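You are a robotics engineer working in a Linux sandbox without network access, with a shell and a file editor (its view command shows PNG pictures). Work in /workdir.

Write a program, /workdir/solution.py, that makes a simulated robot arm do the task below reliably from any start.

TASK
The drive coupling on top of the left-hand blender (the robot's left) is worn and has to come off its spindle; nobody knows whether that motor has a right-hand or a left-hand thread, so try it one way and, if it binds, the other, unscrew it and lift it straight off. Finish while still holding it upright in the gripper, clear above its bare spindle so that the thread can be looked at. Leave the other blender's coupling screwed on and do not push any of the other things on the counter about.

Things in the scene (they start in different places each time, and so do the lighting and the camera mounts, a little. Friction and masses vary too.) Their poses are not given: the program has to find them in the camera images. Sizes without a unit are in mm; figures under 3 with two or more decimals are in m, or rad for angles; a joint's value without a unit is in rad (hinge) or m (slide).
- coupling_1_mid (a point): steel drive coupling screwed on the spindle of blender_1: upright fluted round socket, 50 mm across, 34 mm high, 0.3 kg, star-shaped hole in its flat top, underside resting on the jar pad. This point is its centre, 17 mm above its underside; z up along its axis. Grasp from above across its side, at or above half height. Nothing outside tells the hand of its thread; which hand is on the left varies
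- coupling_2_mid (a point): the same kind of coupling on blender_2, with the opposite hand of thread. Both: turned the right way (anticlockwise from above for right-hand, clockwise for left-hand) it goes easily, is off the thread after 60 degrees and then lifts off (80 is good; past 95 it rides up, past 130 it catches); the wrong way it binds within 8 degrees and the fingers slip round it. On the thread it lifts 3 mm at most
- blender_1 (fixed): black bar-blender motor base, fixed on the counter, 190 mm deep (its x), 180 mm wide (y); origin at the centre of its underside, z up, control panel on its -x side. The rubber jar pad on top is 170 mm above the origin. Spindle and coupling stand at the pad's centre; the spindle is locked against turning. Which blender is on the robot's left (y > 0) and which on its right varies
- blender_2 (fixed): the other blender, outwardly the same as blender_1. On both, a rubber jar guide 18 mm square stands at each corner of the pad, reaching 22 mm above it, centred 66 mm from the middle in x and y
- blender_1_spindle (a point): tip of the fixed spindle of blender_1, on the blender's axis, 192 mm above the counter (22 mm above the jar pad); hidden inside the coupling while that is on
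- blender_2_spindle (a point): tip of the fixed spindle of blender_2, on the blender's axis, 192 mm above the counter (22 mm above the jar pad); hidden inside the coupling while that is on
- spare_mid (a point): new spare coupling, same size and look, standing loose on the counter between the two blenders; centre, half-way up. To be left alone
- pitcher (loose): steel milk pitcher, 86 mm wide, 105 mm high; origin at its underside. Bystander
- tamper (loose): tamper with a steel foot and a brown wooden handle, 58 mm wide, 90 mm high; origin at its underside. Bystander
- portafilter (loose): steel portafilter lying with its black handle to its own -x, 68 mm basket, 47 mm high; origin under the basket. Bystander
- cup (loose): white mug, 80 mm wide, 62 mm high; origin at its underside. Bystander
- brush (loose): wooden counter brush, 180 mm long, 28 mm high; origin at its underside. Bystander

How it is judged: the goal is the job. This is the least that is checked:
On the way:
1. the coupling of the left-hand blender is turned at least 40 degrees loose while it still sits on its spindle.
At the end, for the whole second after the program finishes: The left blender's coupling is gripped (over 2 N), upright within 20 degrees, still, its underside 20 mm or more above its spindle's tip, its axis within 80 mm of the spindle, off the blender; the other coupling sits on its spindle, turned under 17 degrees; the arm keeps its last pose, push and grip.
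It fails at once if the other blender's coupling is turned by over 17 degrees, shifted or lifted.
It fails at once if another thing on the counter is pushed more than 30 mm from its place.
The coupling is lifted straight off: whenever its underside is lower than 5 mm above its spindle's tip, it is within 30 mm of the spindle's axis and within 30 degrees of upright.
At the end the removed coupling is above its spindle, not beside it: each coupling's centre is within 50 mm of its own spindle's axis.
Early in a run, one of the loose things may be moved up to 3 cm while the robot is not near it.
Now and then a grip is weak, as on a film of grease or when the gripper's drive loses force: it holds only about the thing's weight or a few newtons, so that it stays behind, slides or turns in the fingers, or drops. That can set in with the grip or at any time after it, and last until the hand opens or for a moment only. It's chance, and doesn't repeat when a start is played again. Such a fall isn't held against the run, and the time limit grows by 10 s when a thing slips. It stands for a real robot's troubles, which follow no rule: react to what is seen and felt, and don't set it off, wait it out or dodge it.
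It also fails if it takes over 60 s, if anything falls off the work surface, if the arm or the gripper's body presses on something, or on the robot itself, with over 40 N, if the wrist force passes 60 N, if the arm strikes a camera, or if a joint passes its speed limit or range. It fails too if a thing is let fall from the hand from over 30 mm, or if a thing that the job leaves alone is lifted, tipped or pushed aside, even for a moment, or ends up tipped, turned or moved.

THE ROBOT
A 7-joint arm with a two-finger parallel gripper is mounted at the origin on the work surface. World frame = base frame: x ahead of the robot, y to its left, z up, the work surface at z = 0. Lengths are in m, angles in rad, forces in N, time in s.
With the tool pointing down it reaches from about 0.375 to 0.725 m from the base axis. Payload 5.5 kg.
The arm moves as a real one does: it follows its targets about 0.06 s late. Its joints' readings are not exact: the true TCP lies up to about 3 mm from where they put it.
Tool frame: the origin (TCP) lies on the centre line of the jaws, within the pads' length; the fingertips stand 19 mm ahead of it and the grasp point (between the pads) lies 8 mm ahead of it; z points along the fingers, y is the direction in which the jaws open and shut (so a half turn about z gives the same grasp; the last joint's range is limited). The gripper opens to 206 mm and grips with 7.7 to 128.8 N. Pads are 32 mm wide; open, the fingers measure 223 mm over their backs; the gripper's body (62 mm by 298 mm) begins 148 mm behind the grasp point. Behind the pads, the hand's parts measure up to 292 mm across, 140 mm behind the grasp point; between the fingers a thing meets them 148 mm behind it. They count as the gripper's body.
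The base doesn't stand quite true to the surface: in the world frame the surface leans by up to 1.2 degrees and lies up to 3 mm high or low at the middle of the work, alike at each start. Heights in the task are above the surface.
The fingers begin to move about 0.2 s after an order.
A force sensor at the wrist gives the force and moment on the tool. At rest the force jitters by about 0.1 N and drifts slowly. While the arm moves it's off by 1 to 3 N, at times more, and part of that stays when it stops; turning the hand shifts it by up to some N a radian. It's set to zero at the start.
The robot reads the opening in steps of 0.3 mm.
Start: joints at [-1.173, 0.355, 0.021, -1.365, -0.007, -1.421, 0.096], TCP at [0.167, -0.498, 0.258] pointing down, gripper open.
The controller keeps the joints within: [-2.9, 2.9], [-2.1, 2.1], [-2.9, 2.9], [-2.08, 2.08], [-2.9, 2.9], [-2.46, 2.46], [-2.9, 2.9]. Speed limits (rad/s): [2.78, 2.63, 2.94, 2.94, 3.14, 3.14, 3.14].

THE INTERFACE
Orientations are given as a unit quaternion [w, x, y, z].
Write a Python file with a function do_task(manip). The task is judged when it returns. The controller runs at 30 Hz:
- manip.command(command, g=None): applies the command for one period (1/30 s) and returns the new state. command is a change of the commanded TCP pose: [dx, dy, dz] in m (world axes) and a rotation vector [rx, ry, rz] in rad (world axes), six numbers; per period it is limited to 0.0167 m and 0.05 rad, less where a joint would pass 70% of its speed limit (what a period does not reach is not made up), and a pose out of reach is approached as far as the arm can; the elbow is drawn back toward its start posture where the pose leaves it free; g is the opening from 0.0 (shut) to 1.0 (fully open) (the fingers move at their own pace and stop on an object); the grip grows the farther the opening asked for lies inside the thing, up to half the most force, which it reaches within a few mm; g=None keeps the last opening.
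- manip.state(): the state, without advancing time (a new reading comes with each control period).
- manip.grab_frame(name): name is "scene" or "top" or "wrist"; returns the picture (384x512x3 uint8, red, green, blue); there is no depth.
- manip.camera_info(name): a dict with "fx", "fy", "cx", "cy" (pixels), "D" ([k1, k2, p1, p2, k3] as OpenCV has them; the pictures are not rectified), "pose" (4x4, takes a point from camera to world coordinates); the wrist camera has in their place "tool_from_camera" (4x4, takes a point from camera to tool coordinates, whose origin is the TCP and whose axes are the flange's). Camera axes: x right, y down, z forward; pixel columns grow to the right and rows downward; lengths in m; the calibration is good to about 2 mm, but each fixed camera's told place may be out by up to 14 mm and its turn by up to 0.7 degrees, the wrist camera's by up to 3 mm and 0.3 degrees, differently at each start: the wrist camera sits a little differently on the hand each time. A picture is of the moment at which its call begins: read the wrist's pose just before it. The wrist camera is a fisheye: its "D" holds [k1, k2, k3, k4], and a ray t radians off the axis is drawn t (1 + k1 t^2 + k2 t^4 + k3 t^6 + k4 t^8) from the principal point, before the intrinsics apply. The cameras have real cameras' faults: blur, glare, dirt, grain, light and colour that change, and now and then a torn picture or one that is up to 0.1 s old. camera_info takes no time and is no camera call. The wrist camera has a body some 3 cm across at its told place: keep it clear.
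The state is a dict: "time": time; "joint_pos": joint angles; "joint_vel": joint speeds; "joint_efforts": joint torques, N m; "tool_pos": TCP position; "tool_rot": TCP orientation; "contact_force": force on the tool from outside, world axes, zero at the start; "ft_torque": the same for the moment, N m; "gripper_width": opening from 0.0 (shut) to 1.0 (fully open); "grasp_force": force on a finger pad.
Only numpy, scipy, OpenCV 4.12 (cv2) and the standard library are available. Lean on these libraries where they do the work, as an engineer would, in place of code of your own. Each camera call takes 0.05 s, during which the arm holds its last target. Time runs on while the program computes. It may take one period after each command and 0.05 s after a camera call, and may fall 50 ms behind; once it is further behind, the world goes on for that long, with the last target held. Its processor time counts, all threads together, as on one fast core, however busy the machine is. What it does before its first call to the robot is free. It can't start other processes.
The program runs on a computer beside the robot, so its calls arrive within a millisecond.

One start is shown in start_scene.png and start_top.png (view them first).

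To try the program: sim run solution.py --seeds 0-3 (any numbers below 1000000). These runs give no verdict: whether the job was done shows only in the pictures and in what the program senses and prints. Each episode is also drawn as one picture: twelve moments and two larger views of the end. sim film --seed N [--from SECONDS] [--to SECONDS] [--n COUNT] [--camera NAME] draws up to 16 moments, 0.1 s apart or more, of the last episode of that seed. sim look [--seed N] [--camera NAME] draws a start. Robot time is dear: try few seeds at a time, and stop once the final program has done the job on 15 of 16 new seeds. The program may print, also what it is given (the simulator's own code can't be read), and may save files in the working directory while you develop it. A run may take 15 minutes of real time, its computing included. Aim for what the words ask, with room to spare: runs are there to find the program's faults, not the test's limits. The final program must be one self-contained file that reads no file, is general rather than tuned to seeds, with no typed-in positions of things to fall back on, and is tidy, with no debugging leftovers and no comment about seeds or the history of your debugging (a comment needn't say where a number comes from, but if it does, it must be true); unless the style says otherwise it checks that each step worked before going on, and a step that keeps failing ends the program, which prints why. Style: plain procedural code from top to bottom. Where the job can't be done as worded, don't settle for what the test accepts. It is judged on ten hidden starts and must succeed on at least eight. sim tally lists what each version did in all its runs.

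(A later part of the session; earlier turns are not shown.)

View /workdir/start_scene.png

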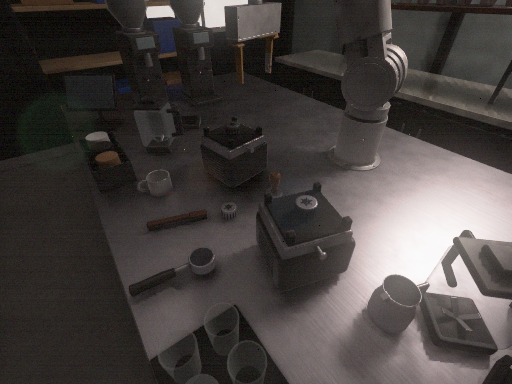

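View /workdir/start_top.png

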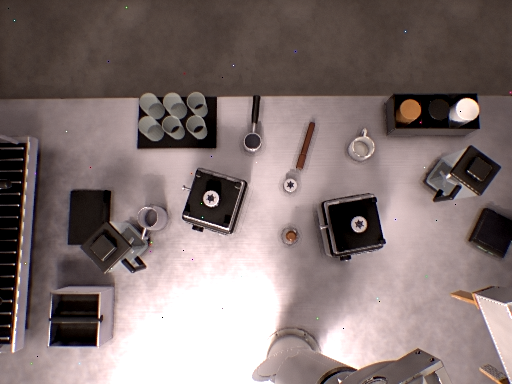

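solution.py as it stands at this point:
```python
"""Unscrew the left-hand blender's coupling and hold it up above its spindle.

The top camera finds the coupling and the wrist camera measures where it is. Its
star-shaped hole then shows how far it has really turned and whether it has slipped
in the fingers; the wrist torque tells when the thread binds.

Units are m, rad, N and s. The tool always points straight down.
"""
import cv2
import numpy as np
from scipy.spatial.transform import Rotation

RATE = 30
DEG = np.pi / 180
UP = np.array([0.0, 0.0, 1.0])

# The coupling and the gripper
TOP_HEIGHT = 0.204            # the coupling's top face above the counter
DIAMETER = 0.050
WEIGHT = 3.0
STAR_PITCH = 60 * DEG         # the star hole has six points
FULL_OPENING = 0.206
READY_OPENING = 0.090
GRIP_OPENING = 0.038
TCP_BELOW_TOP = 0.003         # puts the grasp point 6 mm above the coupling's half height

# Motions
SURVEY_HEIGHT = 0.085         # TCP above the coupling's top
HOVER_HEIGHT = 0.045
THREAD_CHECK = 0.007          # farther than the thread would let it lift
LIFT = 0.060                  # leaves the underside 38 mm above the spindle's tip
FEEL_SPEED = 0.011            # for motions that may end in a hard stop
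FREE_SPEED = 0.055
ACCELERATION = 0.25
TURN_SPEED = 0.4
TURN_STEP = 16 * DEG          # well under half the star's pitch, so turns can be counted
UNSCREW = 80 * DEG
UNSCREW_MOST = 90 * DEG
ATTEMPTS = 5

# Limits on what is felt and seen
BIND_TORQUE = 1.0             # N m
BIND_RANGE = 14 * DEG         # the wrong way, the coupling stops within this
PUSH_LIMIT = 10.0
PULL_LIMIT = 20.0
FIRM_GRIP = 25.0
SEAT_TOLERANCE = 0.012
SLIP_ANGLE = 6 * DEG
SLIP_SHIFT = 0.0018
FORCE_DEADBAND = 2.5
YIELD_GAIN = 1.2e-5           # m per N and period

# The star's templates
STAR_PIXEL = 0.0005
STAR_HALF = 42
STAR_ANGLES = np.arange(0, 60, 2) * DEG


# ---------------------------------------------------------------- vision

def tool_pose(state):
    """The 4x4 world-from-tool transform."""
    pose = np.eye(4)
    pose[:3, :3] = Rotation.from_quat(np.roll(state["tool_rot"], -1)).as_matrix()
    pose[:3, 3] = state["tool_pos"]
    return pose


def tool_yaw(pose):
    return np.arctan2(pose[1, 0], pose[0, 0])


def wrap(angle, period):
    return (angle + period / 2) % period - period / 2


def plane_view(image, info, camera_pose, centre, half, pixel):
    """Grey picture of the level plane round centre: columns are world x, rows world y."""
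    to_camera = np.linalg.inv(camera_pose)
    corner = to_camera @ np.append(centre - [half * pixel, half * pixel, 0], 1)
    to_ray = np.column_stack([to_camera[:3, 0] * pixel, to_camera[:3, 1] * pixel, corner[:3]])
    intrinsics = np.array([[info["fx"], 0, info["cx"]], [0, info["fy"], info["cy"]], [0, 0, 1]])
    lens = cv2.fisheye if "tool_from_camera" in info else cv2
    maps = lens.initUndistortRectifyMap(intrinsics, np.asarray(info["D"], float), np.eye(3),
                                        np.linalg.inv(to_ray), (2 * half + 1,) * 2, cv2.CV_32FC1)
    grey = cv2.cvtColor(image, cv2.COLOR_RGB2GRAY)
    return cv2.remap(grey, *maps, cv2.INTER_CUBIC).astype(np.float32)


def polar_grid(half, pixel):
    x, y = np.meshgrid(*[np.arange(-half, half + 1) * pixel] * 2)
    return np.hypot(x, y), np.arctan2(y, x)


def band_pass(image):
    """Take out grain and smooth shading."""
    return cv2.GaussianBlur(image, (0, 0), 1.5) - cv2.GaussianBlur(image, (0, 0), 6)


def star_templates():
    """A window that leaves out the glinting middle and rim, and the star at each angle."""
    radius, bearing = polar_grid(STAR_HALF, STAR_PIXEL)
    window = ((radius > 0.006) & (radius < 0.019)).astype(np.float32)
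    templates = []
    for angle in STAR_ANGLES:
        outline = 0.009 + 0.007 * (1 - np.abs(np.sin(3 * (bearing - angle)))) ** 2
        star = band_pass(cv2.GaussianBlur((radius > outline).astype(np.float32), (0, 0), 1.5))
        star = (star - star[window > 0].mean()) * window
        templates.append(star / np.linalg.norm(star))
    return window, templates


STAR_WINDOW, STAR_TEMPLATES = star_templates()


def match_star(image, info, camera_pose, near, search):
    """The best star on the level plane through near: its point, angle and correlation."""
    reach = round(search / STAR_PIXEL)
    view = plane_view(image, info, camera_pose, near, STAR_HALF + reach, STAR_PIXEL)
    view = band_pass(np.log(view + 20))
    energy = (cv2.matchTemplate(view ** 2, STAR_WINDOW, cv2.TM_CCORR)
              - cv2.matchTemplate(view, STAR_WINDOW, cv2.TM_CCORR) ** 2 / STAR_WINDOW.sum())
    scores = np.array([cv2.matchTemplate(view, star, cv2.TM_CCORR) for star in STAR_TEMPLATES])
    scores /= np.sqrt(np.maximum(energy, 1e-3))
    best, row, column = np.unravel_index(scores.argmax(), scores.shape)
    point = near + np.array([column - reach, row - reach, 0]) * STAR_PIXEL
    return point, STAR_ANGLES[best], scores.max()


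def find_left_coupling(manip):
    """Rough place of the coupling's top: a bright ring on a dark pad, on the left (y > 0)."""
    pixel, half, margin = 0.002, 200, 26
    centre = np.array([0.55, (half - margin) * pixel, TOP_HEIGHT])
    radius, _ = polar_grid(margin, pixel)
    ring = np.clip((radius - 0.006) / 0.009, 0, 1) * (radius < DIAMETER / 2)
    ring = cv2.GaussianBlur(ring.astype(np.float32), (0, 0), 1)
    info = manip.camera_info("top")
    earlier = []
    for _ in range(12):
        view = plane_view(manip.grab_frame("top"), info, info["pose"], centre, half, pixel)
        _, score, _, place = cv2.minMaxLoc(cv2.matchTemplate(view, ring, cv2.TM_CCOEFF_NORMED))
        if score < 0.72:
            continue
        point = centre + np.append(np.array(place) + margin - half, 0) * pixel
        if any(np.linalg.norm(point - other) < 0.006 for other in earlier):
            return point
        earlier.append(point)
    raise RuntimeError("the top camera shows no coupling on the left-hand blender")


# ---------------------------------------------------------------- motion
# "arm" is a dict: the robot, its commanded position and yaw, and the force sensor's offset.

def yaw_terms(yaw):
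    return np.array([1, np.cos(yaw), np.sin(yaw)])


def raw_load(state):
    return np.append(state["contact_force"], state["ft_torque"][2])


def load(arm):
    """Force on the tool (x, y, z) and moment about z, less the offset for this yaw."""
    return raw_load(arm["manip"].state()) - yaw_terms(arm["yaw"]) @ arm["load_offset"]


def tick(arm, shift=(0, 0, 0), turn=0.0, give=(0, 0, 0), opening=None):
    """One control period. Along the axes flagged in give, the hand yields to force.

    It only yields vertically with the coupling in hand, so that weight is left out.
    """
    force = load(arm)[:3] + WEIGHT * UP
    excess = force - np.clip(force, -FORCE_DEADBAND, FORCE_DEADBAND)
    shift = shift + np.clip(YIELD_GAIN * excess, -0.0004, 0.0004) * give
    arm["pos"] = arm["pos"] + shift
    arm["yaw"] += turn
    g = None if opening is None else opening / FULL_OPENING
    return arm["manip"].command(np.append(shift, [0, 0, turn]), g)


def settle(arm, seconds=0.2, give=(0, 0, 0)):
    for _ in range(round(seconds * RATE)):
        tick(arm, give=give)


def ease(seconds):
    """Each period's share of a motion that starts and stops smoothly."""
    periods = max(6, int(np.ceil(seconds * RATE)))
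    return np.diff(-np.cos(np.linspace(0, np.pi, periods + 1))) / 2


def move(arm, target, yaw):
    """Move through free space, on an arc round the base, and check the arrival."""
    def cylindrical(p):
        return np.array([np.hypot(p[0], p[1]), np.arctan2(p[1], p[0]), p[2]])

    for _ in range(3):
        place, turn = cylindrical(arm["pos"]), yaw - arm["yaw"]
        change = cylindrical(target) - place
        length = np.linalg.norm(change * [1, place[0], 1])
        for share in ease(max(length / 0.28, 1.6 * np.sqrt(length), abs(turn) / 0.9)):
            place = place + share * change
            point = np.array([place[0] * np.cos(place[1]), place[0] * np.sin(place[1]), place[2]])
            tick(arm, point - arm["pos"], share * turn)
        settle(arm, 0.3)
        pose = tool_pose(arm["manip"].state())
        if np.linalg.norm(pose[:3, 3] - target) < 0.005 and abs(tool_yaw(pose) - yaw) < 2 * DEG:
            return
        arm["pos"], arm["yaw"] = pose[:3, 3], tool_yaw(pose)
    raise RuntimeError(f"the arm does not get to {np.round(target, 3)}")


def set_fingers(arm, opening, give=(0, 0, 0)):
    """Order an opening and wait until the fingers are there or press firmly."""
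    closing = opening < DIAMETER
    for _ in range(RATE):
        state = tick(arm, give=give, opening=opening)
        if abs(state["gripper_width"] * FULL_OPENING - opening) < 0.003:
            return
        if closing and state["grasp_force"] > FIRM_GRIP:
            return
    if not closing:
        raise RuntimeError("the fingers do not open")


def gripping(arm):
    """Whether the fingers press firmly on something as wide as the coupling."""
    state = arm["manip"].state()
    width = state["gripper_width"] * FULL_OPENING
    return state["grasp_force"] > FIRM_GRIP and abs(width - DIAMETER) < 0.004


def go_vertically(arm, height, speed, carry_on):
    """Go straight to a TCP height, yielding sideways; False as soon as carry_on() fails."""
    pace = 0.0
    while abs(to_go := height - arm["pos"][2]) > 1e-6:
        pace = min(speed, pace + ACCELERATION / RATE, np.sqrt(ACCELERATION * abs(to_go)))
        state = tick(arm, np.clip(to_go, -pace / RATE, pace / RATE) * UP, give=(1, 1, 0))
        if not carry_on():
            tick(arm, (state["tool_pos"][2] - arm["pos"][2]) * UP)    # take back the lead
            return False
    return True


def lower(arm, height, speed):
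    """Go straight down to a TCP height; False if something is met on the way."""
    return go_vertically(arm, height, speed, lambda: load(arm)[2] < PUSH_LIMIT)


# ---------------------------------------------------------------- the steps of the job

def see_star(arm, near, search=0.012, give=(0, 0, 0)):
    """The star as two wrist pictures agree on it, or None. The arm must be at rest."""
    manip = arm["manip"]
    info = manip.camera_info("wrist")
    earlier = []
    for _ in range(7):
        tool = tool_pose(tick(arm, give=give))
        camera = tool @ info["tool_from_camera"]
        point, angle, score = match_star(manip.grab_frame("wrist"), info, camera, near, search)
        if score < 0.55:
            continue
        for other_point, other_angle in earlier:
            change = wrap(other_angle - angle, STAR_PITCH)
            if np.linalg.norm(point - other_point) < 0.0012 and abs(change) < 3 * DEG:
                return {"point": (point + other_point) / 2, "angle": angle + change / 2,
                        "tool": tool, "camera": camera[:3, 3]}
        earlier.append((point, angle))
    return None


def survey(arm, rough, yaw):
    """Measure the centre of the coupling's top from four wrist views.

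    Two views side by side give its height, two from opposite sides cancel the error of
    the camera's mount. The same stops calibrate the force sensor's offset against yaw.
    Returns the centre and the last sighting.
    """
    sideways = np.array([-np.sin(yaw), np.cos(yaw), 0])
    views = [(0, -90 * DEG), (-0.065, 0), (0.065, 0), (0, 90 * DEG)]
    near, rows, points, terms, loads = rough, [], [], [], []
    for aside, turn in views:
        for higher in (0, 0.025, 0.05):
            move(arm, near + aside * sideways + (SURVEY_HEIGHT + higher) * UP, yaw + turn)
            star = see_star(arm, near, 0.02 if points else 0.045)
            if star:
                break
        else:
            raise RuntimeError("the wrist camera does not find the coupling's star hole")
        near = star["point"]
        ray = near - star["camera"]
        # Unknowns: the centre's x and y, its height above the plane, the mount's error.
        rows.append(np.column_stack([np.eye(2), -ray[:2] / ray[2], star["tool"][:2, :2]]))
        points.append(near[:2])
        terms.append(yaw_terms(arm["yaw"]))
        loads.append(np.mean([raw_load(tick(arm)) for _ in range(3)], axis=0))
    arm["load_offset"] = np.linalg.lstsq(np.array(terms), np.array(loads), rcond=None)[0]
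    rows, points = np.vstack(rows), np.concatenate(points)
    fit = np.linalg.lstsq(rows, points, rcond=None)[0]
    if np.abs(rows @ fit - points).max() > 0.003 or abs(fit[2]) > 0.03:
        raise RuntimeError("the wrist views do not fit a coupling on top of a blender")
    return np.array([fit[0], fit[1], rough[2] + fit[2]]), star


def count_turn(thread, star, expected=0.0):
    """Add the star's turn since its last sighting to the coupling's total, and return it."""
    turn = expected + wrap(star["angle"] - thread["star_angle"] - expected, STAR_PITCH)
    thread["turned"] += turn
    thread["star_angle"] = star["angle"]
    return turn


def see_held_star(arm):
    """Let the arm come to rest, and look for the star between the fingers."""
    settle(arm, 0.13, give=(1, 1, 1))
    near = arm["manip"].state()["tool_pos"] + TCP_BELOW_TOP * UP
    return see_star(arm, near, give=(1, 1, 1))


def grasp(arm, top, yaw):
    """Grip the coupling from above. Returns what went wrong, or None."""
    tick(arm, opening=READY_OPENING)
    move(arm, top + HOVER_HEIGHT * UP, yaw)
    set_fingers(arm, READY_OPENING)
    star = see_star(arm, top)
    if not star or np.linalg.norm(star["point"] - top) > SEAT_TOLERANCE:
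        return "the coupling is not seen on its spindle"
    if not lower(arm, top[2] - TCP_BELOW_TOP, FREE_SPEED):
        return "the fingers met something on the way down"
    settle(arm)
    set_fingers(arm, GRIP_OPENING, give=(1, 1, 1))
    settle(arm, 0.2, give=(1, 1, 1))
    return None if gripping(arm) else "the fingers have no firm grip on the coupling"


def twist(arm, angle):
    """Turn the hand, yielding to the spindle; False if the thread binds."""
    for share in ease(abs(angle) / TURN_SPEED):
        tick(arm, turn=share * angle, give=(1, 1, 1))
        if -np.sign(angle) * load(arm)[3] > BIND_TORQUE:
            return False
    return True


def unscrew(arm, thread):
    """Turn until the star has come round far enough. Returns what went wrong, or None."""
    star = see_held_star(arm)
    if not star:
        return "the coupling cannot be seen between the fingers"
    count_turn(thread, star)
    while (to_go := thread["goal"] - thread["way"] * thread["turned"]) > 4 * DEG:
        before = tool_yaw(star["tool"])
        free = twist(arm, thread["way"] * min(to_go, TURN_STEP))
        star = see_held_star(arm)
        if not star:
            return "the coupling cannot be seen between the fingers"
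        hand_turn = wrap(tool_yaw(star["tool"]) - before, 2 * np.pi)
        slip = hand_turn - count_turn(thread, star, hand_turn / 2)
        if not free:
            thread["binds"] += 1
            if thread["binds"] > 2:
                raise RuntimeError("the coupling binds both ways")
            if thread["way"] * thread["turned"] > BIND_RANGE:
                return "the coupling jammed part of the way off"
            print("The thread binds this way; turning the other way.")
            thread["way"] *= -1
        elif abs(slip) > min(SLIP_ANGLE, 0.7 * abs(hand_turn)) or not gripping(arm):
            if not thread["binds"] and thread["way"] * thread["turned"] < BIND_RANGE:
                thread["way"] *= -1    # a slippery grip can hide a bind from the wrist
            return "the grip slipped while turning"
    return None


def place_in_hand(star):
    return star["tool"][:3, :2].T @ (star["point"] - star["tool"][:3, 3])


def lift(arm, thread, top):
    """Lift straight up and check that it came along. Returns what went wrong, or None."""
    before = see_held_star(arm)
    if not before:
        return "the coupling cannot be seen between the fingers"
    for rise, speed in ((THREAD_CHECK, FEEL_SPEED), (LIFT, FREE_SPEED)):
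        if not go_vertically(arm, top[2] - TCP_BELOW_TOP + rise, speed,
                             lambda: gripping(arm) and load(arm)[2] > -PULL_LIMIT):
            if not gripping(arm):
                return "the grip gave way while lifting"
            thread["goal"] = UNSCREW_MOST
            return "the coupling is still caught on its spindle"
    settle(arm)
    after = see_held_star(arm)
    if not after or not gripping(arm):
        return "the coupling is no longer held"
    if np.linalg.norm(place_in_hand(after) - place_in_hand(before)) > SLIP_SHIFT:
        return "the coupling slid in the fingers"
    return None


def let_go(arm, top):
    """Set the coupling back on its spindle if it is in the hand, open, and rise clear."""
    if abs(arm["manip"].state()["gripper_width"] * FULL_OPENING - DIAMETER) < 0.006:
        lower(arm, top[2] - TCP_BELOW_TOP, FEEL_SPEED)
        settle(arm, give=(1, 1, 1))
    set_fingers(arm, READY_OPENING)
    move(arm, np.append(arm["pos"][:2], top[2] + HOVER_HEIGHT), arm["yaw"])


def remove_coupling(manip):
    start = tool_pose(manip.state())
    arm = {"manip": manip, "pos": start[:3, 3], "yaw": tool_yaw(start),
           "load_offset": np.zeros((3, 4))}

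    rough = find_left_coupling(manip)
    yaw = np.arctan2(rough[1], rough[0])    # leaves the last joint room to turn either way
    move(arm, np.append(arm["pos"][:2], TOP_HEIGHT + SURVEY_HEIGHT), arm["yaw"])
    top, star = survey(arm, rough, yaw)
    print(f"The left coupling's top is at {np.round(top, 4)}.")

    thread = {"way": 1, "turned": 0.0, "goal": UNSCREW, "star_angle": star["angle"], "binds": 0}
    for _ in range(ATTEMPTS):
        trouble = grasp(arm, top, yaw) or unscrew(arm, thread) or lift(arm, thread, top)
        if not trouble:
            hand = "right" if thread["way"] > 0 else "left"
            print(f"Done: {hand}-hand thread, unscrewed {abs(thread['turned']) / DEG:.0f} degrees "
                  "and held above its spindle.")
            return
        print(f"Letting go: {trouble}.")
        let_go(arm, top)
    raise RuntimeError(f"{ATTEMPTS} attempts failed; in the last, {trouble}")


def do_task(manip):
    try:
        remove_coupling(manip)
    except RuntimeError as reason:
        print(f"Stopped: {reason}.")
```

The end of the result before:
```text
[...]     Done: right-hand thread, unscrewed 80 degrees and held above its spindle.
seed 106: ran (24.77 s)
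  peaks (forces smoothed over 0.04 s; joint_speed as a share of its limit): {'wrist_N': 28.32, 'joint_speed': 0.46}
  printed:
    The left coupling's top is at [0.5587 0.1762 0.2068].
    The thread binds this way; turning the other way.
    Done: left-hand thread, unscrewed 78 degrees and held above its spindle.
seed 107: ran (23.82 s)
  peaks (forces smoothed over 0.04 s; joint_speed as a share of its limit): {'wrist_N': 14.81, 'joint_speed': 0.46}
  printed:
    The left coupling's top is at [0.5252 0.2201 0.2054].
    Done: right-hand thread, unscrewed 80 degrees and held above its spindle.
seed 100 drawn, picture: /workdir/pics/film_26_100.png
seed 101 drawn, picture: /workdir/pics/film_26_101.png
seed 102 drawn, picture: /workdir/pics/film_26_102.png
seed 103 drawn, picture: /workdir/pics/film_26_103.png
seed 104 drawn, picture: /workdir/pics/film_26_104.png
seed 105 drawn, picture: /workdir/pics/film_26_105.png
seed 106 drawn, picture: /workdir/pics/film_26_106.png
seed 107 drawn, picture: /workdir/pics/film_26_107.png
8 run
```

```bash
cd /workdir; python3 - <<'E'
s=open('solution.py').read()
def rep(a,b):
    global s
    assert s.count(a)==1,a
    s=s.replace(a,b)
a=s.index("def gripping("); b=s.index("def go_vertically")
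s=s[:a]+'''def in_hand(arm):
    """Whether the fingers stand as far apart as the coupling is wide."""
    return abs(arm["manip"].state()["gripper_width"] * FULL_OPENING - DIAMETER) < 0.004


def gripping(arm):
    return in_hand(arm) and arm["manip"].state()["grasp_force"] > FIRM_GRIP


def clear_below(arm):
    return load(arm)[2] < PUSH_LIMIT


'''+s[b:]
a=s.index("def lower("); b=s.index("# ---------------------------------------------------------------- the steps")
s=s[:a]+s[b:]
rep("if not lower(arm, top[2] - TCP_BELOW_TOP, FREE_SPEED):","if not go_vertically(arm, top[2] - TCP_BELOW_TOP, FREE_SPEED, lambda: clear_below(arm)):")
rep('''    if abs(arm["manip"].state()["gripper_width"] * FULL_OPENING - DIAMETER) < 0.006:
        lower(arm, top[2] - TCP_BELOW_TOP, FEEL_SPEED)
        settle(arm, give=(1, 1, 1))
''','''    go_vertically(arm, top[2] - TCP_BELOW_TOP, FEEL_SPEED,
                  lambda: in_hand(arm) and clear_below(arm))
    settle(arm, give=(1, 1, 1))
''')
open('solution.py','w').write(s)
E
cat solution.py dbg_tail.py inj.py > ib.py; echo "_TRIG=lambda z,t:z>.040 and t>4;_N=3;_G=50.9" >> ib.py
cat solution.py dbg_tail.py > id.py; cat >> id.py <<'E'
_lift=lift; _n=[0]
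def lift(arm,th,top):
    r=_lift(arm,th,top); _n[0]+=1
    return r or ("forced set-down" if _n[0]==1 else None)
_lg=let_go
def let_go(arm,top):
    k=len(_LOG); _lg(arm,top); L=np.array(_LOG[k:]); print('  setdown min z',L[:,3].min().round(1),'max F',np.linalg.norm(L[:,8:11],axis=1).max().round(1))
E
sim run id.py --seeds 12-13 | grep -v '^      t'; sim run ib.py --seeds 9 | grep -v '^      t'
```

```text
seed 12: ran (39.07 s)
  peaks (forces smoothed over 0.04 s; joint_speed as a share of its limit): {'wrist_N': 28.22, 'joint_speed': 0.47}
  printed:
    The left coupling's top is at [0.4858 0.2665 0.2091].
    The thread binds this way; turning the other way.
    Letting go: forced set-down.
      setdown min z 206.1 max F 4.5
    Done: left-hand thread, unscrewed 80 degrees and held above its spindle.
      minscore 0.85 frames 38 end [37.7, 485.3, 267.5, 266.7, 485.8, 266.5, 266.1, 29.8, -0.0, -0.2, -2.9, -0.0, 64.4, 49.5]
seed 13: ran (37.6 s)
  peaks (forces smoothed over 0.04 s; joint_speed as a share of its limit): {'wrist_N': 17.27, 'joint_speed': 0.47}
  printed:
    The left coupling's top is at [0.4976 0.1989 0.2084].
    Letting go: forced set-down.
      setdown min z 205.5 max F 4.8
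    Done: right-hand thread, unscrewed 80 degrees and held above its spindle.
      minscore 0.85 frames 34 end [36.2, 498.3, 198.9, 266.5, 497.6, 198.9, 265.4, 22.5, 0.2, -0.0, -2.7, 0.0, 64.4, 49.5]
seed 12 drawn, picture: /workdir/pics/film_28_12.png
seed 13 drawn, picture: /workdir/pics/film_28_13.png
2 run
seed 9: ran (33.37 s)
  peaks (forces smoothed over 0.04 s; joint_speed as a share of its limit): {'wrist_N': 17.05, 'joint_speed': 0.46}
  printed:
    The left coupling's top is at [0.5476 0.201  0.2073].
    The thread binds this way; turning the other way.
      inject 22.7333
    Letting go: the grip gave way while lifting.
    Done: left-hand thread, unscrewed 87 degrees and held above its spindle.
      minscore 0.83 frames 36 end [32.0, 547.3, 202.0, 264.8, 547.6, 201.0, 264.3, 20.5, 0.1, -0.3, -2.7, -0.0, 64.4, 49.5]
seed 9 drawn, picture: /workdir/pics/film_29_9.png
1 run
```

```bash
cd /workdir; sed -n 1,55p solution.py; sed -n '/^# -* motion/,$p' solution.py; awk 'length>100' solution.py
```

```bash
cd /workdir; sim run solution.py --seeds 200-215 | grep -v 'top is at\|printed'
```

```text
"""Unscrew the left-hand blender's coupling and hold it up above its spindle.

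The top camera finds the coupling and the wrist camera measures where it is. Its
star-shaped hole then shows how far it has really turned and whether it has slipped
in the fingers; the wrist torque tells when the thread binds.

Units are m, rad, N and s. The tool always points straight down.
"""
import cv2
import numpy as np
from scipy.spatial.transform import Rotation

RATE = 30
DEG = np.pi / 180
UP = np.array([0.0, 0.0, 1.0])

# The coupling and the gripper
TOP_HEIGHT = 0.204            # the coupling's top face above the counter
DIAMETER = 0.050
WEIGHT = 3.0
STAR_PITCH = 60 * DEG         # the star hole has six points
FULL_OPENING = 0.206
READY_OPENING = 0.090
GRIP_OPENING = 0.038
TCP_BELOW_TOP = 0.003         # puts the grasp point 6 mm above the coupling's half height

# Motions
SURVEY_HEIGHT = 0.085         # TCP above the coupling's top
HOVER_HEIGHT = 0.045
THREAD_CHECK = 0.007          # farther than the thread would let it lift
LIFT = 0.060                  # leaves the underside 38 mm above the spindle's tip
FEEL_SPEED = 0.011            # for motions that may end in a hard stop
FREE_SPEED = 0.055
ACCELERATION = 0.25
TURN_SPEED = 0.4
TURN_STEP = 16 * DEG          # well under half the star's pitch, so turns can be counted
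UNSCREW = 80 * DEG
UNSCREW_MOST = 90 * DEG
ATTEMPTS = 5

# Limits on what is felt and seen
BIND_TORQUE = 1.0             # N m
BIND_RANGE = 14 * DEG         # the wrong way, the coupling stops within this
PUSH_LIMIT = 10.0
PULL_LIMIT = 20.0
FIRM_GRIP = 25.0
SEAT_TOLERANCE = 0.012
SLIP_ANGLE = 6 * DEG
SLIP_SHIFT = 0.0018
FORCE_DEADBAND = 2.5
YIELD_GAIN = 1.2e-5           # m per N and period

# The star's templates
STAR_PIXEL = 0.0005
STAR_HALF = 42
# ---------------------------------------------------------------- motion
# "arm" is a dict: the robot, its commanded position and yaw, and the force sensor's offset.

def yaw_terms(yaw):
    return np.array([1, np.cos(yaw), np.sin(yaw)])


def raw_load(state):
    return np.append(state["contact_force"], state["ft_torque"][2])


def load(arm):
    """Force on the tool (x, y, z) and moment about z, less the offset for this yaw."""
    return raw_load(arm["manip"].state()) - yaw_terms(arm["yaw"]) @ arm["load_offset"]


def tick(arm, shift=(0, 0, 0), turn=0.0, give=(0, 0, 0), opening=None):
    """One control period. Along the axes flagged in give, the hand yields to force.

    It only yields vertically with the coupling in hand, so that weight is left out.
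    """
    force = load(arm)[:3] + WEIGHT * UP
    excess = force - np.clip(force, -FORCE_DEADBAND, FORCE_DEADBAND)
    shift = shift + np.clip(YIELD_GAIN * excess, -0.0004, 0.0004) * give
    arm["pos"] = arm["pos"] + shift
    arm["yaw"] += turn
    g = None if opening is None else opening / FULL_OPENING
    return arm["manip"].command(np.append(shift, [0, 0, turn]), g)


def settle(arm, seconds=0.2, give=(0, 0, 0)):
    for _ in range(round(seconds * RATE)):
        tick(arm, give=give)


def ease(seconds):
    """Each period's share of a motion that starts and stops smoothly."""
    periods = max(6, int(np.ceil(seconds * RATE)))
    return np.diff(-np.cos(np.linspace(0, np.pi, periods + 1))) / 2


def move(arm, target, yaw):
    """Move through free space, on an arc round the base, and check the arrival."""
    def cylindrical(p):
        return np.array([np.hypot(p[0], p[1]), np.arctan2(p[1], p[0]), p[2]])

    for _ in range(3):
        place, turn = cylindrical(arm["pos"]), yaw - arm["yaw"]
        change = cylindrical(target) - place
        length = np.linalg.norm(change * [1, place[0], 1])
        for share in ease(max(length / 0.28, 1.6 * np.sqrt(length), abs(turn) / 0.9)):
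            place = place + share * change
            point = np.array([place[0] * np.cos(place[1]), place[0] * np.sin(place[1]), place[2]])
            tick(arm, point - arm["pos"], share * turn)
        settle(arm, 0.3)
        pose = tool_pose(arm["manip"].state())
        if np.linalg.norm(pose[:3, 3] - target) < 0.005 and abs(tool_yaw(pose) - yaw) < 2 * DEG:
            return
        arm["pos"], arm["yaw"] = pose[:3, 3], tool_yaw(pose)
    raise RuntimeError(f"the arm does not get to {np.round(target, 3)}")


def set_fingers(arm, opening, give=(0, 0, 0)):
    """Order an opening and wait until the fingers are there or press firmly."""
    closing = opening < DIAMETER
    for _ in range(RATE):
        state = tick(arm, give=give, opening=opening)
        if abs(state["gripper_width"] * FULL_OPENING - opening) < 0.003:
            return
        if closing and state["grasp_force"] > FIRM_GRIP:
            return
    if not closing:
        raise RuntimeError("the fingers do not open")


def in_hand(arm):
    """Whether the fingers stand as far apart as the coupling is wide."""
    return abs(arm["manip"].state()["gripper_width"] * FULL_OPENING - DIAMETER) < 0.004


def gripping(arm):
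    return in_hand(arm) and arm["manip"].state()["grasp_force"] > FIRM_GRIP


def clear_below(arm):
    return load(arm)[2] < PUSH_LIMIT


def go_vertically(arm, height, speed, carry_on):
    """Go straight to a TCP height, yielding sideways; False as soon as carry_on() fails."""
    pace = 0.0
    while abs(to_go := height - arm["pos"][2]) > 1e-6:
        pace = min(speed, pace + ACCELERATION / RATE, np.sqrt(ACCELERATION * abs(to_go)))
        state = tick(arm, np.clip(to_go, -pace / RATE, pace / RATE) * UP, give=(1, 1, 0))
        if not carry_on():
            tick(arm, (state["tool_pos"][2] - arm["pos"][2]) * UP)    # take back the lead
            return False
    return True


# ---------------------------------------------------------------- the steps of the job

def see_star(arm, near, search=0.012, give=(0, 0, 0)):
    """The star as two wrist pictures agree on it, or None. The arm must be at rest."""
    manip = arm["manip"]
    info = manip.camera_info("wrist")
    earlier = []
    for _ in range(7):
        tool = tool_pose(tick(arm, give=give))
        camera = tool @ info["tool_from_camera"]
        point, angle, score = match_star(manip.grab_frame("wrist"), info, camera, near, search)
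        if score < 0.55:
            continue
        for other_point, other_angle in earlier:
            change = wrap(other_angle - angle, STAR_PITCH)
            if np.linalg.norm(point - other_point) < 0.0012 and abs(change) < 3 * DEG:
                return {"point": (point + other_point) / 2, "angle": angle + change / 2,
                        "tool": tool, "camera": camera[:3, 3]}
        earlier.append((point, angle))
    return None


def survey(arm, rough, yaw):
    """Measure the centre of the coupling's top from four wrist views.

    Two views side by side give its height, two from opposite sides cancel the error of
    the camera's mount. The same stops calibrate the force sensor's offset against yaw.
    Returns the centre and the last sighting.
    """
    sideways = np.array([-np.sin(yaw), np.cos(yaw), 0])
    views = [(0, -90 * DEG), (-0.065, 0), (0.065, 0), (0, 90 * DEG)]
    near, rows, points, terms, loads = rough, [], [], [], []
    for aside, turn in views:
        for higher in (0, 0.025, 0.05):
            move(arm, near + aside * sideways + (SURVEY_HEIGHT + higher) * UP, yaw + turn)
            star = see_star(arm, near, 0.02 if points else 0.045)
            if star:
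                break
        else:
            raise RuntimeError("the wrist camera does not find the coupling's star hole")
        near = star["point"]
        ray = near - star["camera"]
        # Unknowns: the centre's x and y, its height above the plane, the mount's error.
        rows.append(np.column_stack([np.eye(2), -ray[:2] / ray[2], star["tool"][:2, :2]]))
        points.append(near[:2])
        terms.append(yaw_terms(arm["yaw"]))
        loads.append(np.mean([raw_load(tick(arm)) for _ in range(3)], axis=0))
    arm["load_offset"] = np.linalg.lstsq(np.array(terms), np.array(loads), rcond=None)[0]
    rows, points = np.vstack(rows), np.concatenate(points)
    fit = np.linalg.lstsq(rows, points, rcond=None)[0]
    if np.abs(rows @ fit - points).max() > 0.003 or abs(fit[2]) > 0.03:
        raise RuntimeError("the wrist views do not fit a coupling on top of a blender")
    return np.array([fit[0], fit[1], rough[2] + fit[2]]), star


def count_turn(thread, star, expected=0.0):
    """Add the star's turn since its last sighting to the coupling's total, and return it."""
    turn = expected + wrap(star["angle"] - thread["star_angle"] - expected, STAR_PITCH)
    thread["turned"] += turn
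    thread["star_angle"] = star["angle"]
    return turn


def see_held_star(arm):
    """Let the arm come to rest, and look for the star between the fingers."""
    settle(arm, 0.13, give=(1, 1, 1))
    near = arm["manip"].state()["tool_pos"] + TCP_BELOW_TOP * UP
    return see_star(arm, near, give=(1, 1, 1))


def grasp(arm, top, yaw):
    """Grip the coupling from above. Returns what went wrong, or None."""
    tick(arm, opening=READY_OPENING)
    move(arm, top + HOVER_HEIGHT * UP, yaw)
    set_fingers(arm, READY_OPENING)
    star = see_star(arm, top)
    if not star or np.linalg.norm(star["point"] - top) > SEAT_TOLERANCE:
        return "the coupling is not seen on its spindle"
    if not go_vertically(arm, top[2] - TCP_BELOW_TOP, FREE_SPEED, lambda: clear_below(arm)):
        return "the fingers met something on the way down"
    settle(arm)
    set_fingers(arm, GRIP_OPENING, give=(1, 1, 1))
    settle(arm, 0.2, give=(1, 1, 1))
    return None if gripping(arm) else "the fingers have no firm grip on the coupling"


def twist(arm, angle):
    """Turn the hand, yielding to the spindle; False if the thread binds."""
    for share in ease(abs(angle) / TURN_SPEED):
        tick(arm, turn=share * angle, give=(1, 1, 1))
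        if -np.sign(angle) * load(arm)[3] > BIND_TORQUE:
            return False
    return True


def unscrew(arm, thread):
    """Turn until the star has come round far enough. Returns what went wrong, or None."""
    star = see_held_star(arm)
    if not star:
        return "the coupling cannot be seen between the fingers"
    count_turn(thread, star)
    while (to_go := thread["goal"] - thread["way"] * thread["turned"]) > 4 * DEG:
        before = tool_yaw(star["tool"])
        free = twist(arm, thread["way"] * min(to_go, TURN_STEP))
        star = see_held_star(arm)
        if not star:
            return "the coupling cannot be seen between the fingers"
        hand_turn = wrap(tool_yaw(star["tool"]) - before, 2 * np.pi)
        slip = hand_turn - count_turn(thread, star, hand_turn / 2)
        if not free:
            thread["binds"] += 1
            if thread["binds"] > 2:
                raise RuntimeError("the coupling binds both ways")
            if thread["way"] * thread["turned"] > BIND_RANGE:
                return "the coupling jammed part of the way off"
            print("The thread binds this way; turning the other way.")
            thread["way"] *= -1
        elif abs(slip) > min(SLIP_ANGLE, 0.7 * abs(hand_turn)) or not gripping(arm):
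            if not thread["binds"] and thread["way"] * thread["turned"] < BIND_RANGE:
                thread["way"] *= -1    # a slippery grip can hide a bind from the wrist
            return "the grip slipped while turning"
    return None


def place_in_hand(star):
    return star["tool"][:3, :2].T @ (star["point"] - star["tool"][:3, 3])


def lift(arm, thread, top):
    """Lift straight up and check that it came along. Returns what went wrong, or None."""
    before = see_held_star(arm)
    if not before:
        return "the coupling cannot be seen between the fingers"
    for rise, speed in ((THREAD_CHECK, FEEL_SPEED), (LIFT, FREE_SPEED)):
        if not go_vertically(arm, top[2] - TCP_BELOW_TOP + rise, speed,
                             lambda: gripping(arm) and load(arm)[2] > -PULL_LIMIT):
            if not gripping(arm):
                return "the grip gave way while lifting"
            thread["goal"] = UNSCREW_MOST
            return "the coupling is still caught on its spindle"
    settle(arm)
    after = see_held_star(arm)
    if not after or not gripping(arm):
        return "the coupling is no longer held"
    if np.linalg.norm(place_in_hand(after) - place_in_hand(before)) > SLIP_SHIFT:
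        return "the coupling slid in the fingers"
    return None


def let_go(arm, top):
    """Set the coupling back on its spindle if it is in the hand, open, and rise clear."""
    go_vertically(arm, top[2] - TCP_BELOW_TOP, FEEL_SPEED,
                  lambda: in_hand(arm) and clear_below(arm))
    settle(arm, give=(1, 1, 1))
    set_fingers(arm, READY_OPENING)
    move(arm, np.append(arm["pos"][:2], top[2] + HOVER_HEIGHT), arm["yaw"])


def remove_coupling(manip):
    start = tool_pose(manip.state())
    arm = {"manip": manip, "pos": start[:3, 3], "yaw": tool_yaw(start),
           "load_offset": np.zeros((3, 4))}

    rough = find_left_coupling(manip)
    yaw = np.arctan2(rough[1], rough[0])    # leaves the last joint room to turn either way
    move(arm, np.append(arm["pos"][:2], TOP_HEIGHT + SURVEY_HEIGHT), arm["yaw"])
    top, star = survey(arm, rough, yaw)
    print(f"The left coupling's top is at {np.round(top, 4)}.")

    thread = {"way": 1, "turned": 0.0, "goal": UNSCREW, "star_angle": star["angle"], "binds": 0}
    for _ in range(ATTEMPTS):
        trouble = grasp(arm, top, yaw) or unscrew(arm, thread) or lift(arm, thread, top)
        if not trouble:
            hand = "right" if thread["way"] > 0 else "left"
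            print(f"Done: {hand}-hand thread, unscrewed {abs(thread['turned']) / DEG:.0f} degrees "
                  "and held above its spindle.")
            return
        print(f"Letting go: {trouble}.")
        let_go(arm, top)
    raise RuntimeError(f"{ATTEMPTS} attempts failed; in the last, {trouble}")


def do_task(manip):
    try:
        remove_coupling(manip)
    except RuntimeError as reason:
        print(f"Stopped: {reason}.")
```

```text
seed 200: ran (23.88 s)
  peaks (forces smoothed over 0.04 s; joint_speed as a share of its limit): {'wrist_N': 15.33, 'joint_speed': 0.46}
    Done: right-hand thread, unscrewed 80 degrees and held above its spindle.
seed 201: ran (23.88 s)
  peaks (forces smoothed over 0.04 s; joint_speed as a share of its limit): {'wrist_N': 15.87, 'joint_speed': 0.46}
    Done: right-hand thread, unscrewed 80 degrees and held above its spindle.
seed 202: ran (23.8 s)
  peaks (forces smoothed over 0.04 s; joint_speed as a share of its limit): {'wrist_N': 16.34, 'joint_speed': 0.47}
    Done: right-hand thread, unscrewed 80 degrees and held above its spindle.
seed 203: ran (23.78 s)
  peaks (forces smoothed over 0.04 s; joint_speed as a share of its limit): {'wrist_N': 14.75, 'joint_speed': 0.47}
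    Done: right-hand thread, unscrewed 80 degrees and held above its spindle.
seed 204: ran (29.9 s)
  peaks (forces smoothed over 0.04 s; joint_speed as a share of its limit): {'wrist_N': 15.06, 'joint_speed': 0.46}
    Letting go: the grip slipped while turning.
    Done: right-hand thread, unscrewed 78 degrees and held above its spindle.
seed 205: ran (23.78 s)
  peaks (forces smoothed over 0.04 s; joint_speed as a share of its limit): {'wrist_N': 14.37, 'joint_speed': 0.46}
    Done: right-hand thread, unscrewed 80 degrees and held above its spindle.
seed 206: ran (27.77 s)
  peaks (forces smoothed over 0.04 s; joint_speed as a share of its limit): {'wrist_N': 25.08, 'joint_speed': 0.46}
    Letting go: the grip slipped while turning.
    Done: right-hand thread, unscrewed 80 degrees and held above its spindle.
seed 207: ran (23.83 s)
  peaks (forces smoothed over 0.04 s; joint_speed as a share of its limit): {'wrist_N': 17.61, 'joint_speed': 0.47}
    Done: right-hand thread, unscrewed 78 degrees and held above its spindle.
seed 208: ran (23.92 s)
  peaks (forces smoothed over 0.04 s; joint_speed as a share of its limit): {'wrist_N': 16.76, 'joint_speed': 0.46}
    Done: right-hand thread, unscrewed 80 degrees and held above its spindle.
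seed 209: ran (25.0 s)
  peaks (forces smoothed over 0.04 s; joint_speed as a share of its limit): {'wrist_N': 31.32, 'joint_speed': 0.47}
    The thread binds this way; turning the other way.
    Done: left-hand thread, unscrewed 80 degrees and held above its spindle.
seed 210: ran (25.08 s)
  peaks (forces smoothed over 0.04 s; joint_speed as a share of its limit): {'wrist_N': 30.73, 'joint_speed': 0.46}
    The thread binds this way; turning the other way.
    Done: left-hand thread, unscrewed 80 degrees and held above its spindle.
seed 211: ran (23.82 s)
  peaks (forces smoothed over 0.04 s; joint_speed as a share of its limit): {'wrist_N': 16.83, 'joint_speed': 0.47}
    Done: right-hand thread, unscrewed 80 degrees and held above its spindle.
seed 212: ran (24.9 s)
  peaks (forces smoothed over 0.04 s; joint_speed as a share of its limit): {'wrist_N': 30.88, 'joint_speed': 0.47}
    The thread binds this way; turning the other way.
    Done: left-hand thread, unscrewed 80 degrees and held above its spindle.
seed 213: ran (35.58 s)
  peaks (forces smoothed over 0.04 s; joint_speed as a share of its limit): {'wrist_N': 28.2, 'joint_speed': 0.47}
    The thread binds this way; turning the other way.
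    Letting go: the coupling cannot be seen between the fingers.
    Letting go: the grip slipped while turning.
    Done: left-hand thread, unscrewed 80 degrees and held above its spindle.
seed 214: ran (23.77 s)
  peaks (forces smoothed over 0.04 s; joint_speed as a share of its limit): {'wrist_N': 19.1, 'joint_speed': 0.47}
    Done: right-hand thread, unscrewed 80 degrees and held above its spindle.
seed 215: ran (23.37 s)
  peaks (forces smoothed over 0.04 s; joint_speed as a share of its limit): {'wrist_N': 14.72, 'joint_speed': 0.46}
    Done: right-hand thread, unscrewed 80 degrees and held above its spindle.
seed 200 drawn, picture: /workdir/pics/film_45_200.png
seed 201 drawn, picture: /workdir/pics/film_45_201.png
seed 202 drawn, picture: /workdir/pics/film_45_202.png
seed 203 drawn, picture: /workdir/pics/film_45_203.png
seed 204 drawn, picture: /workdir/pics/film_45_204.png
seed 205 drawn, picture: /workdir/pics/film_45_205.png
seed 206 drawn, picture: /workdir/pics/film_45_206.png
seed 207 drawn, picture: /workdir/pics/film_45_207.png
seed 208 drawn, picture: /workdir/pics/film_45_208.png
seed 209 drawn, picture: /workdir/pics/film_45_209.png
seed 210 drawn, picture: /workdir/pics/film_45_210.png
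seed 211 drawn, picture: /workdir/pics/film_45_211.png
seed 212 drawn, picture: /workdir/pics/film_45_212.png
seed 213 drawn, picture: /workdir/pics/film_45_213.png
seed 214 drawn, picture: /workdir/pics/film_45_214.png
seed 215 drawn, picture: /workdir/pics/film_45_215.png
16 run
```

```bash
cd /workdir; python3 -c "
import cv2,numpy as np
T=[]
for s in range(200,216):
  im=cv2.imread('pics/film_45_%d.png'%s)
  a=cv2.resize(im[490:640,1010:1160],(200,200),interpolation=cv2.INTER_CUBIC); a=(255*(a/255.)**.7).astype(np.uint8)
  b=cv2.resize(im[830:960,235:365],(200,200),interpolation=cv2.INTER_CUBIC)
  t=np.hstack([a,b]); cv2.putText(t,str(s),(3,15),0,.5,(0,255,255)); T.append(t)
cv2.imwrite('m.png',np.vstack([np.hstack(T[i:i+4]) for i in range(0,16,4)]))
"; sim film --seed 213 --from 14.5 --to 27 --n 16 --camera wrist; sim tally
```

View /workdir/m.png

View /workdir/pics/film_45_213.png

```text
picture: /workdir/pics/part_1_213.png
versions 1-1: 2 runs
version 2, probe.py: 2 runs, on seeds 0,6; peak wrist force 5 N, highest fall 0 mm, largest shift of a thing to be left alone 0 mm
version 3, probe.py: 2 runs, on seeds 1-2; peak wrist force 19 N, highest fall 0 mm, largest shift of a thing to be left alone 0 mm
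version 4, dbg.py: 4 runs, on seeds 0-3; peak wrist force 25 N, highest fall 0 mm, largest shift of a thing to be left alone 0 mm
version 5, ia.py: 2 runs, on seeds 4-5; peak wrist force 28 N, highest fall 46 mm, largest shift of a thing to be left alone 0 mm
version 6, ib.py: 1 runs, on seeds 6; peak wrist force 29 N, highest fall 0 mm, largest shift of a thing to be left alone 0 mm
version 7, ic.py: 1 runs, on seeds 7; peak wrist force 30 N, highest fall 0 mm, largest shift of a thing to be left alone 0 mm
version 8, ib.py: 2 runs, on seeds 8-9; peak wrist force 32 N, highest fall 36 mm, largest shift of a thing to be left alone 0 mm
version 9, dbg.py: 2 runs, on seeds 10-11; peak wrist force 26 N, highest fall 0 mm, largest shift of a thing to be left alone 0 mm
version 10, solution.py: 8 runs, on seeds 100-107; peak wrist force 30 N, highest fall 0 mm, largest shift of a thing to be left alone 0 mm
version 11, id.py: 2 runs, on seeds 12-13; peak wrist force 28 N, highest fall 0 mm, largest shift of a thing to be left alone 0 mm
version 12, ib.py: 1 runs, on seeds 9; peak wrist force 17 N, highest fall 15 mm, largest shift of a thing to be left alone 0 mm
version 13, solution.py as it stands: 16 runs, on seeds 200-215; peak wrist force 31 N, highest fall 0 mm, largest shift of a thing to be left alone 0 mm
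```

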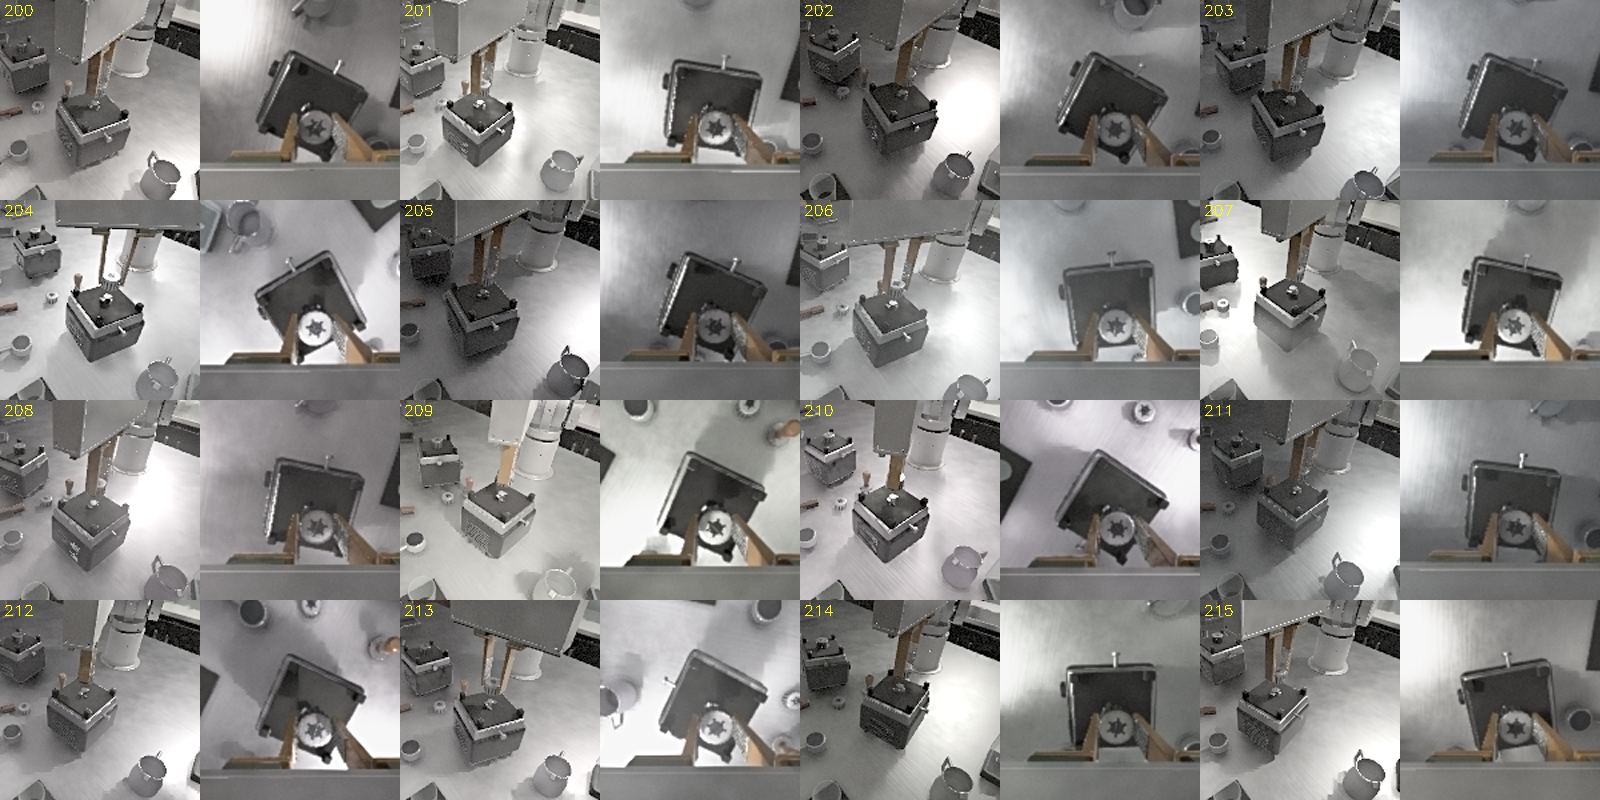

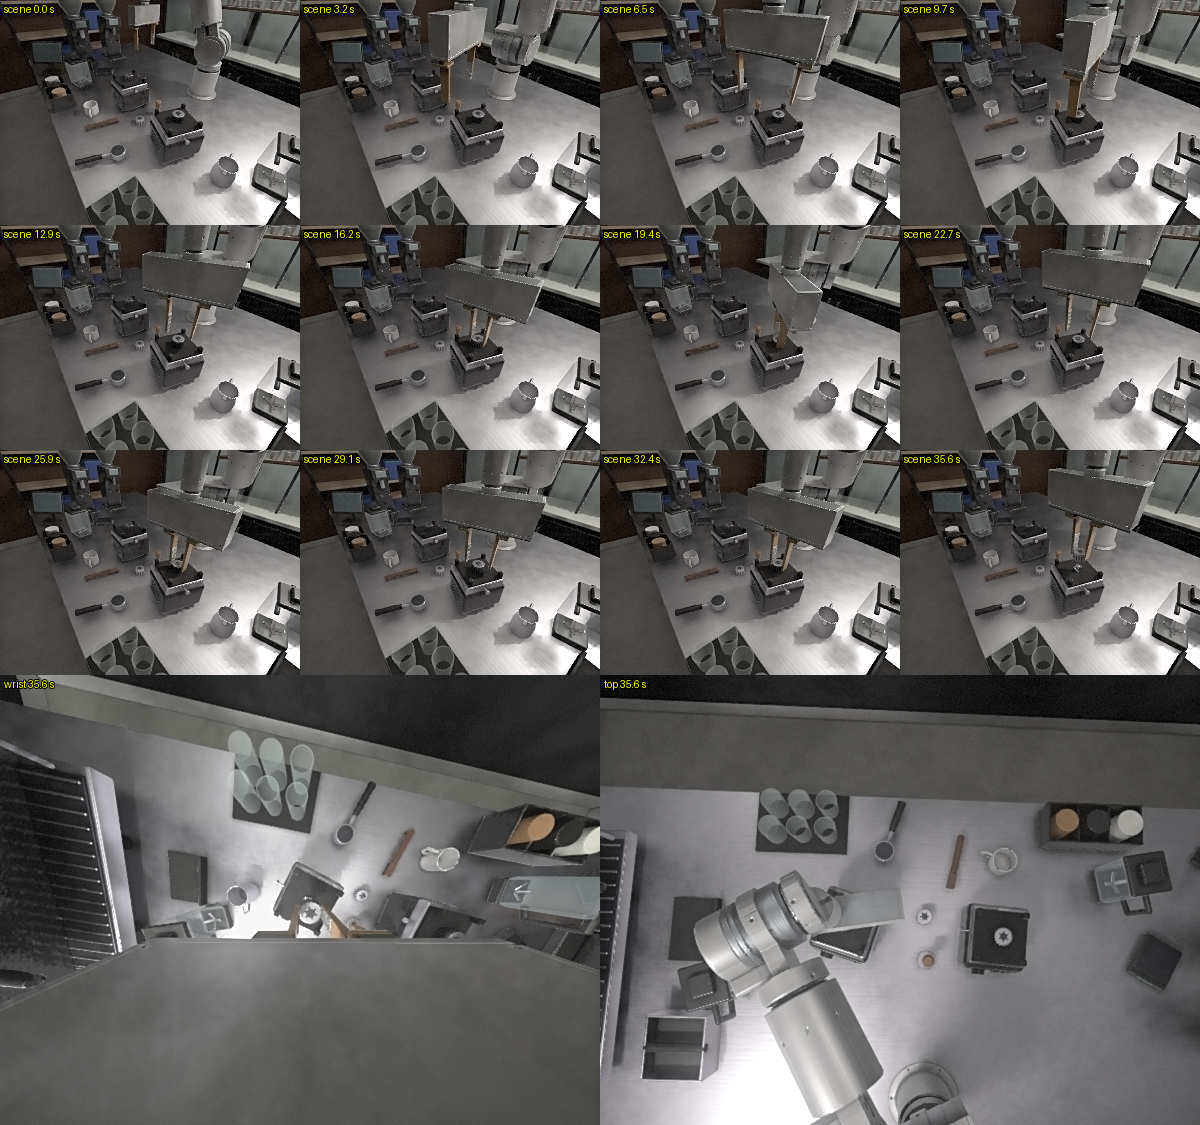

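View /workdir/pics/part_1_213.png

```bash
cd /workdir; rm -rf d __pycache__ probe.py lib.py t1.py t2.py dbg.py dbg_tail.py inj.py i[a-d].py m.png m2.png; ls
```

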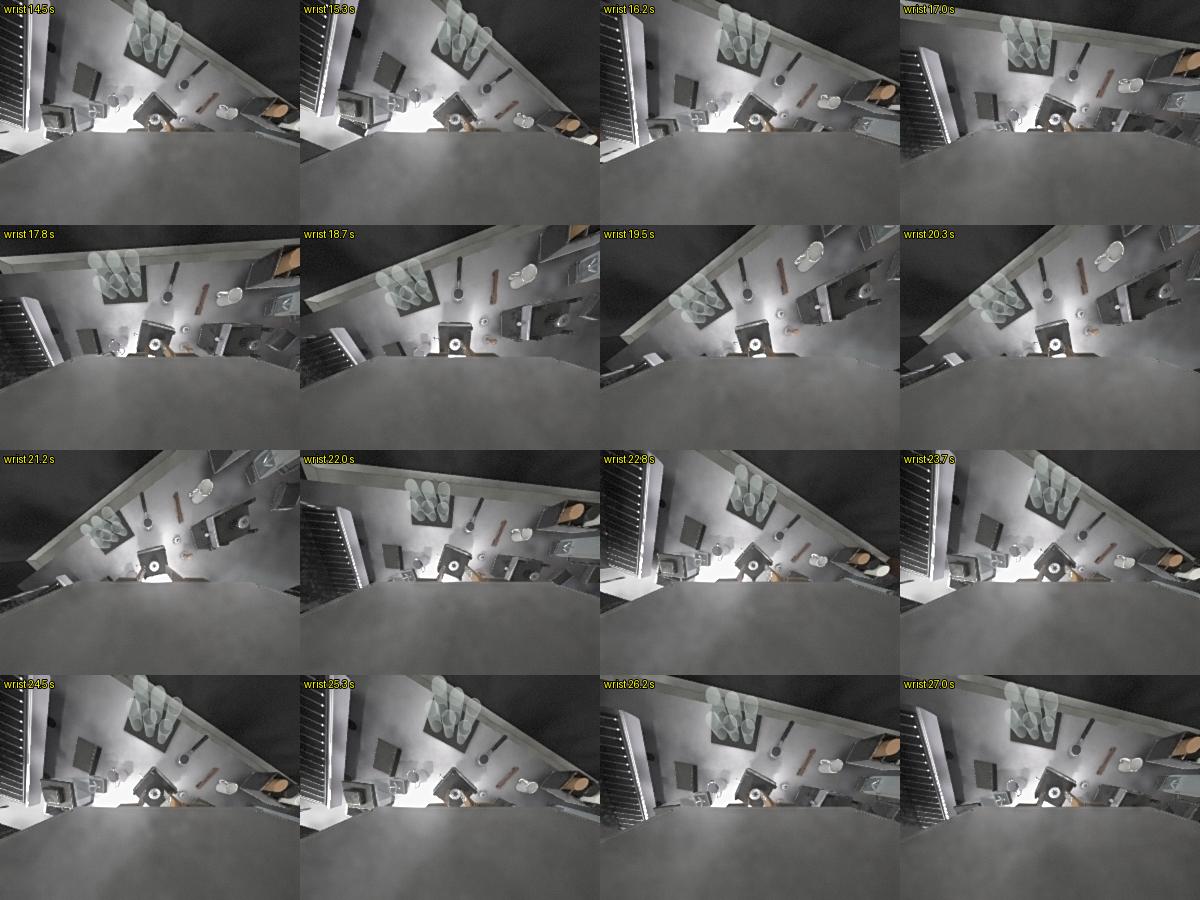

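```text
pics
solution.py
start_scene.png
start_top.png
```

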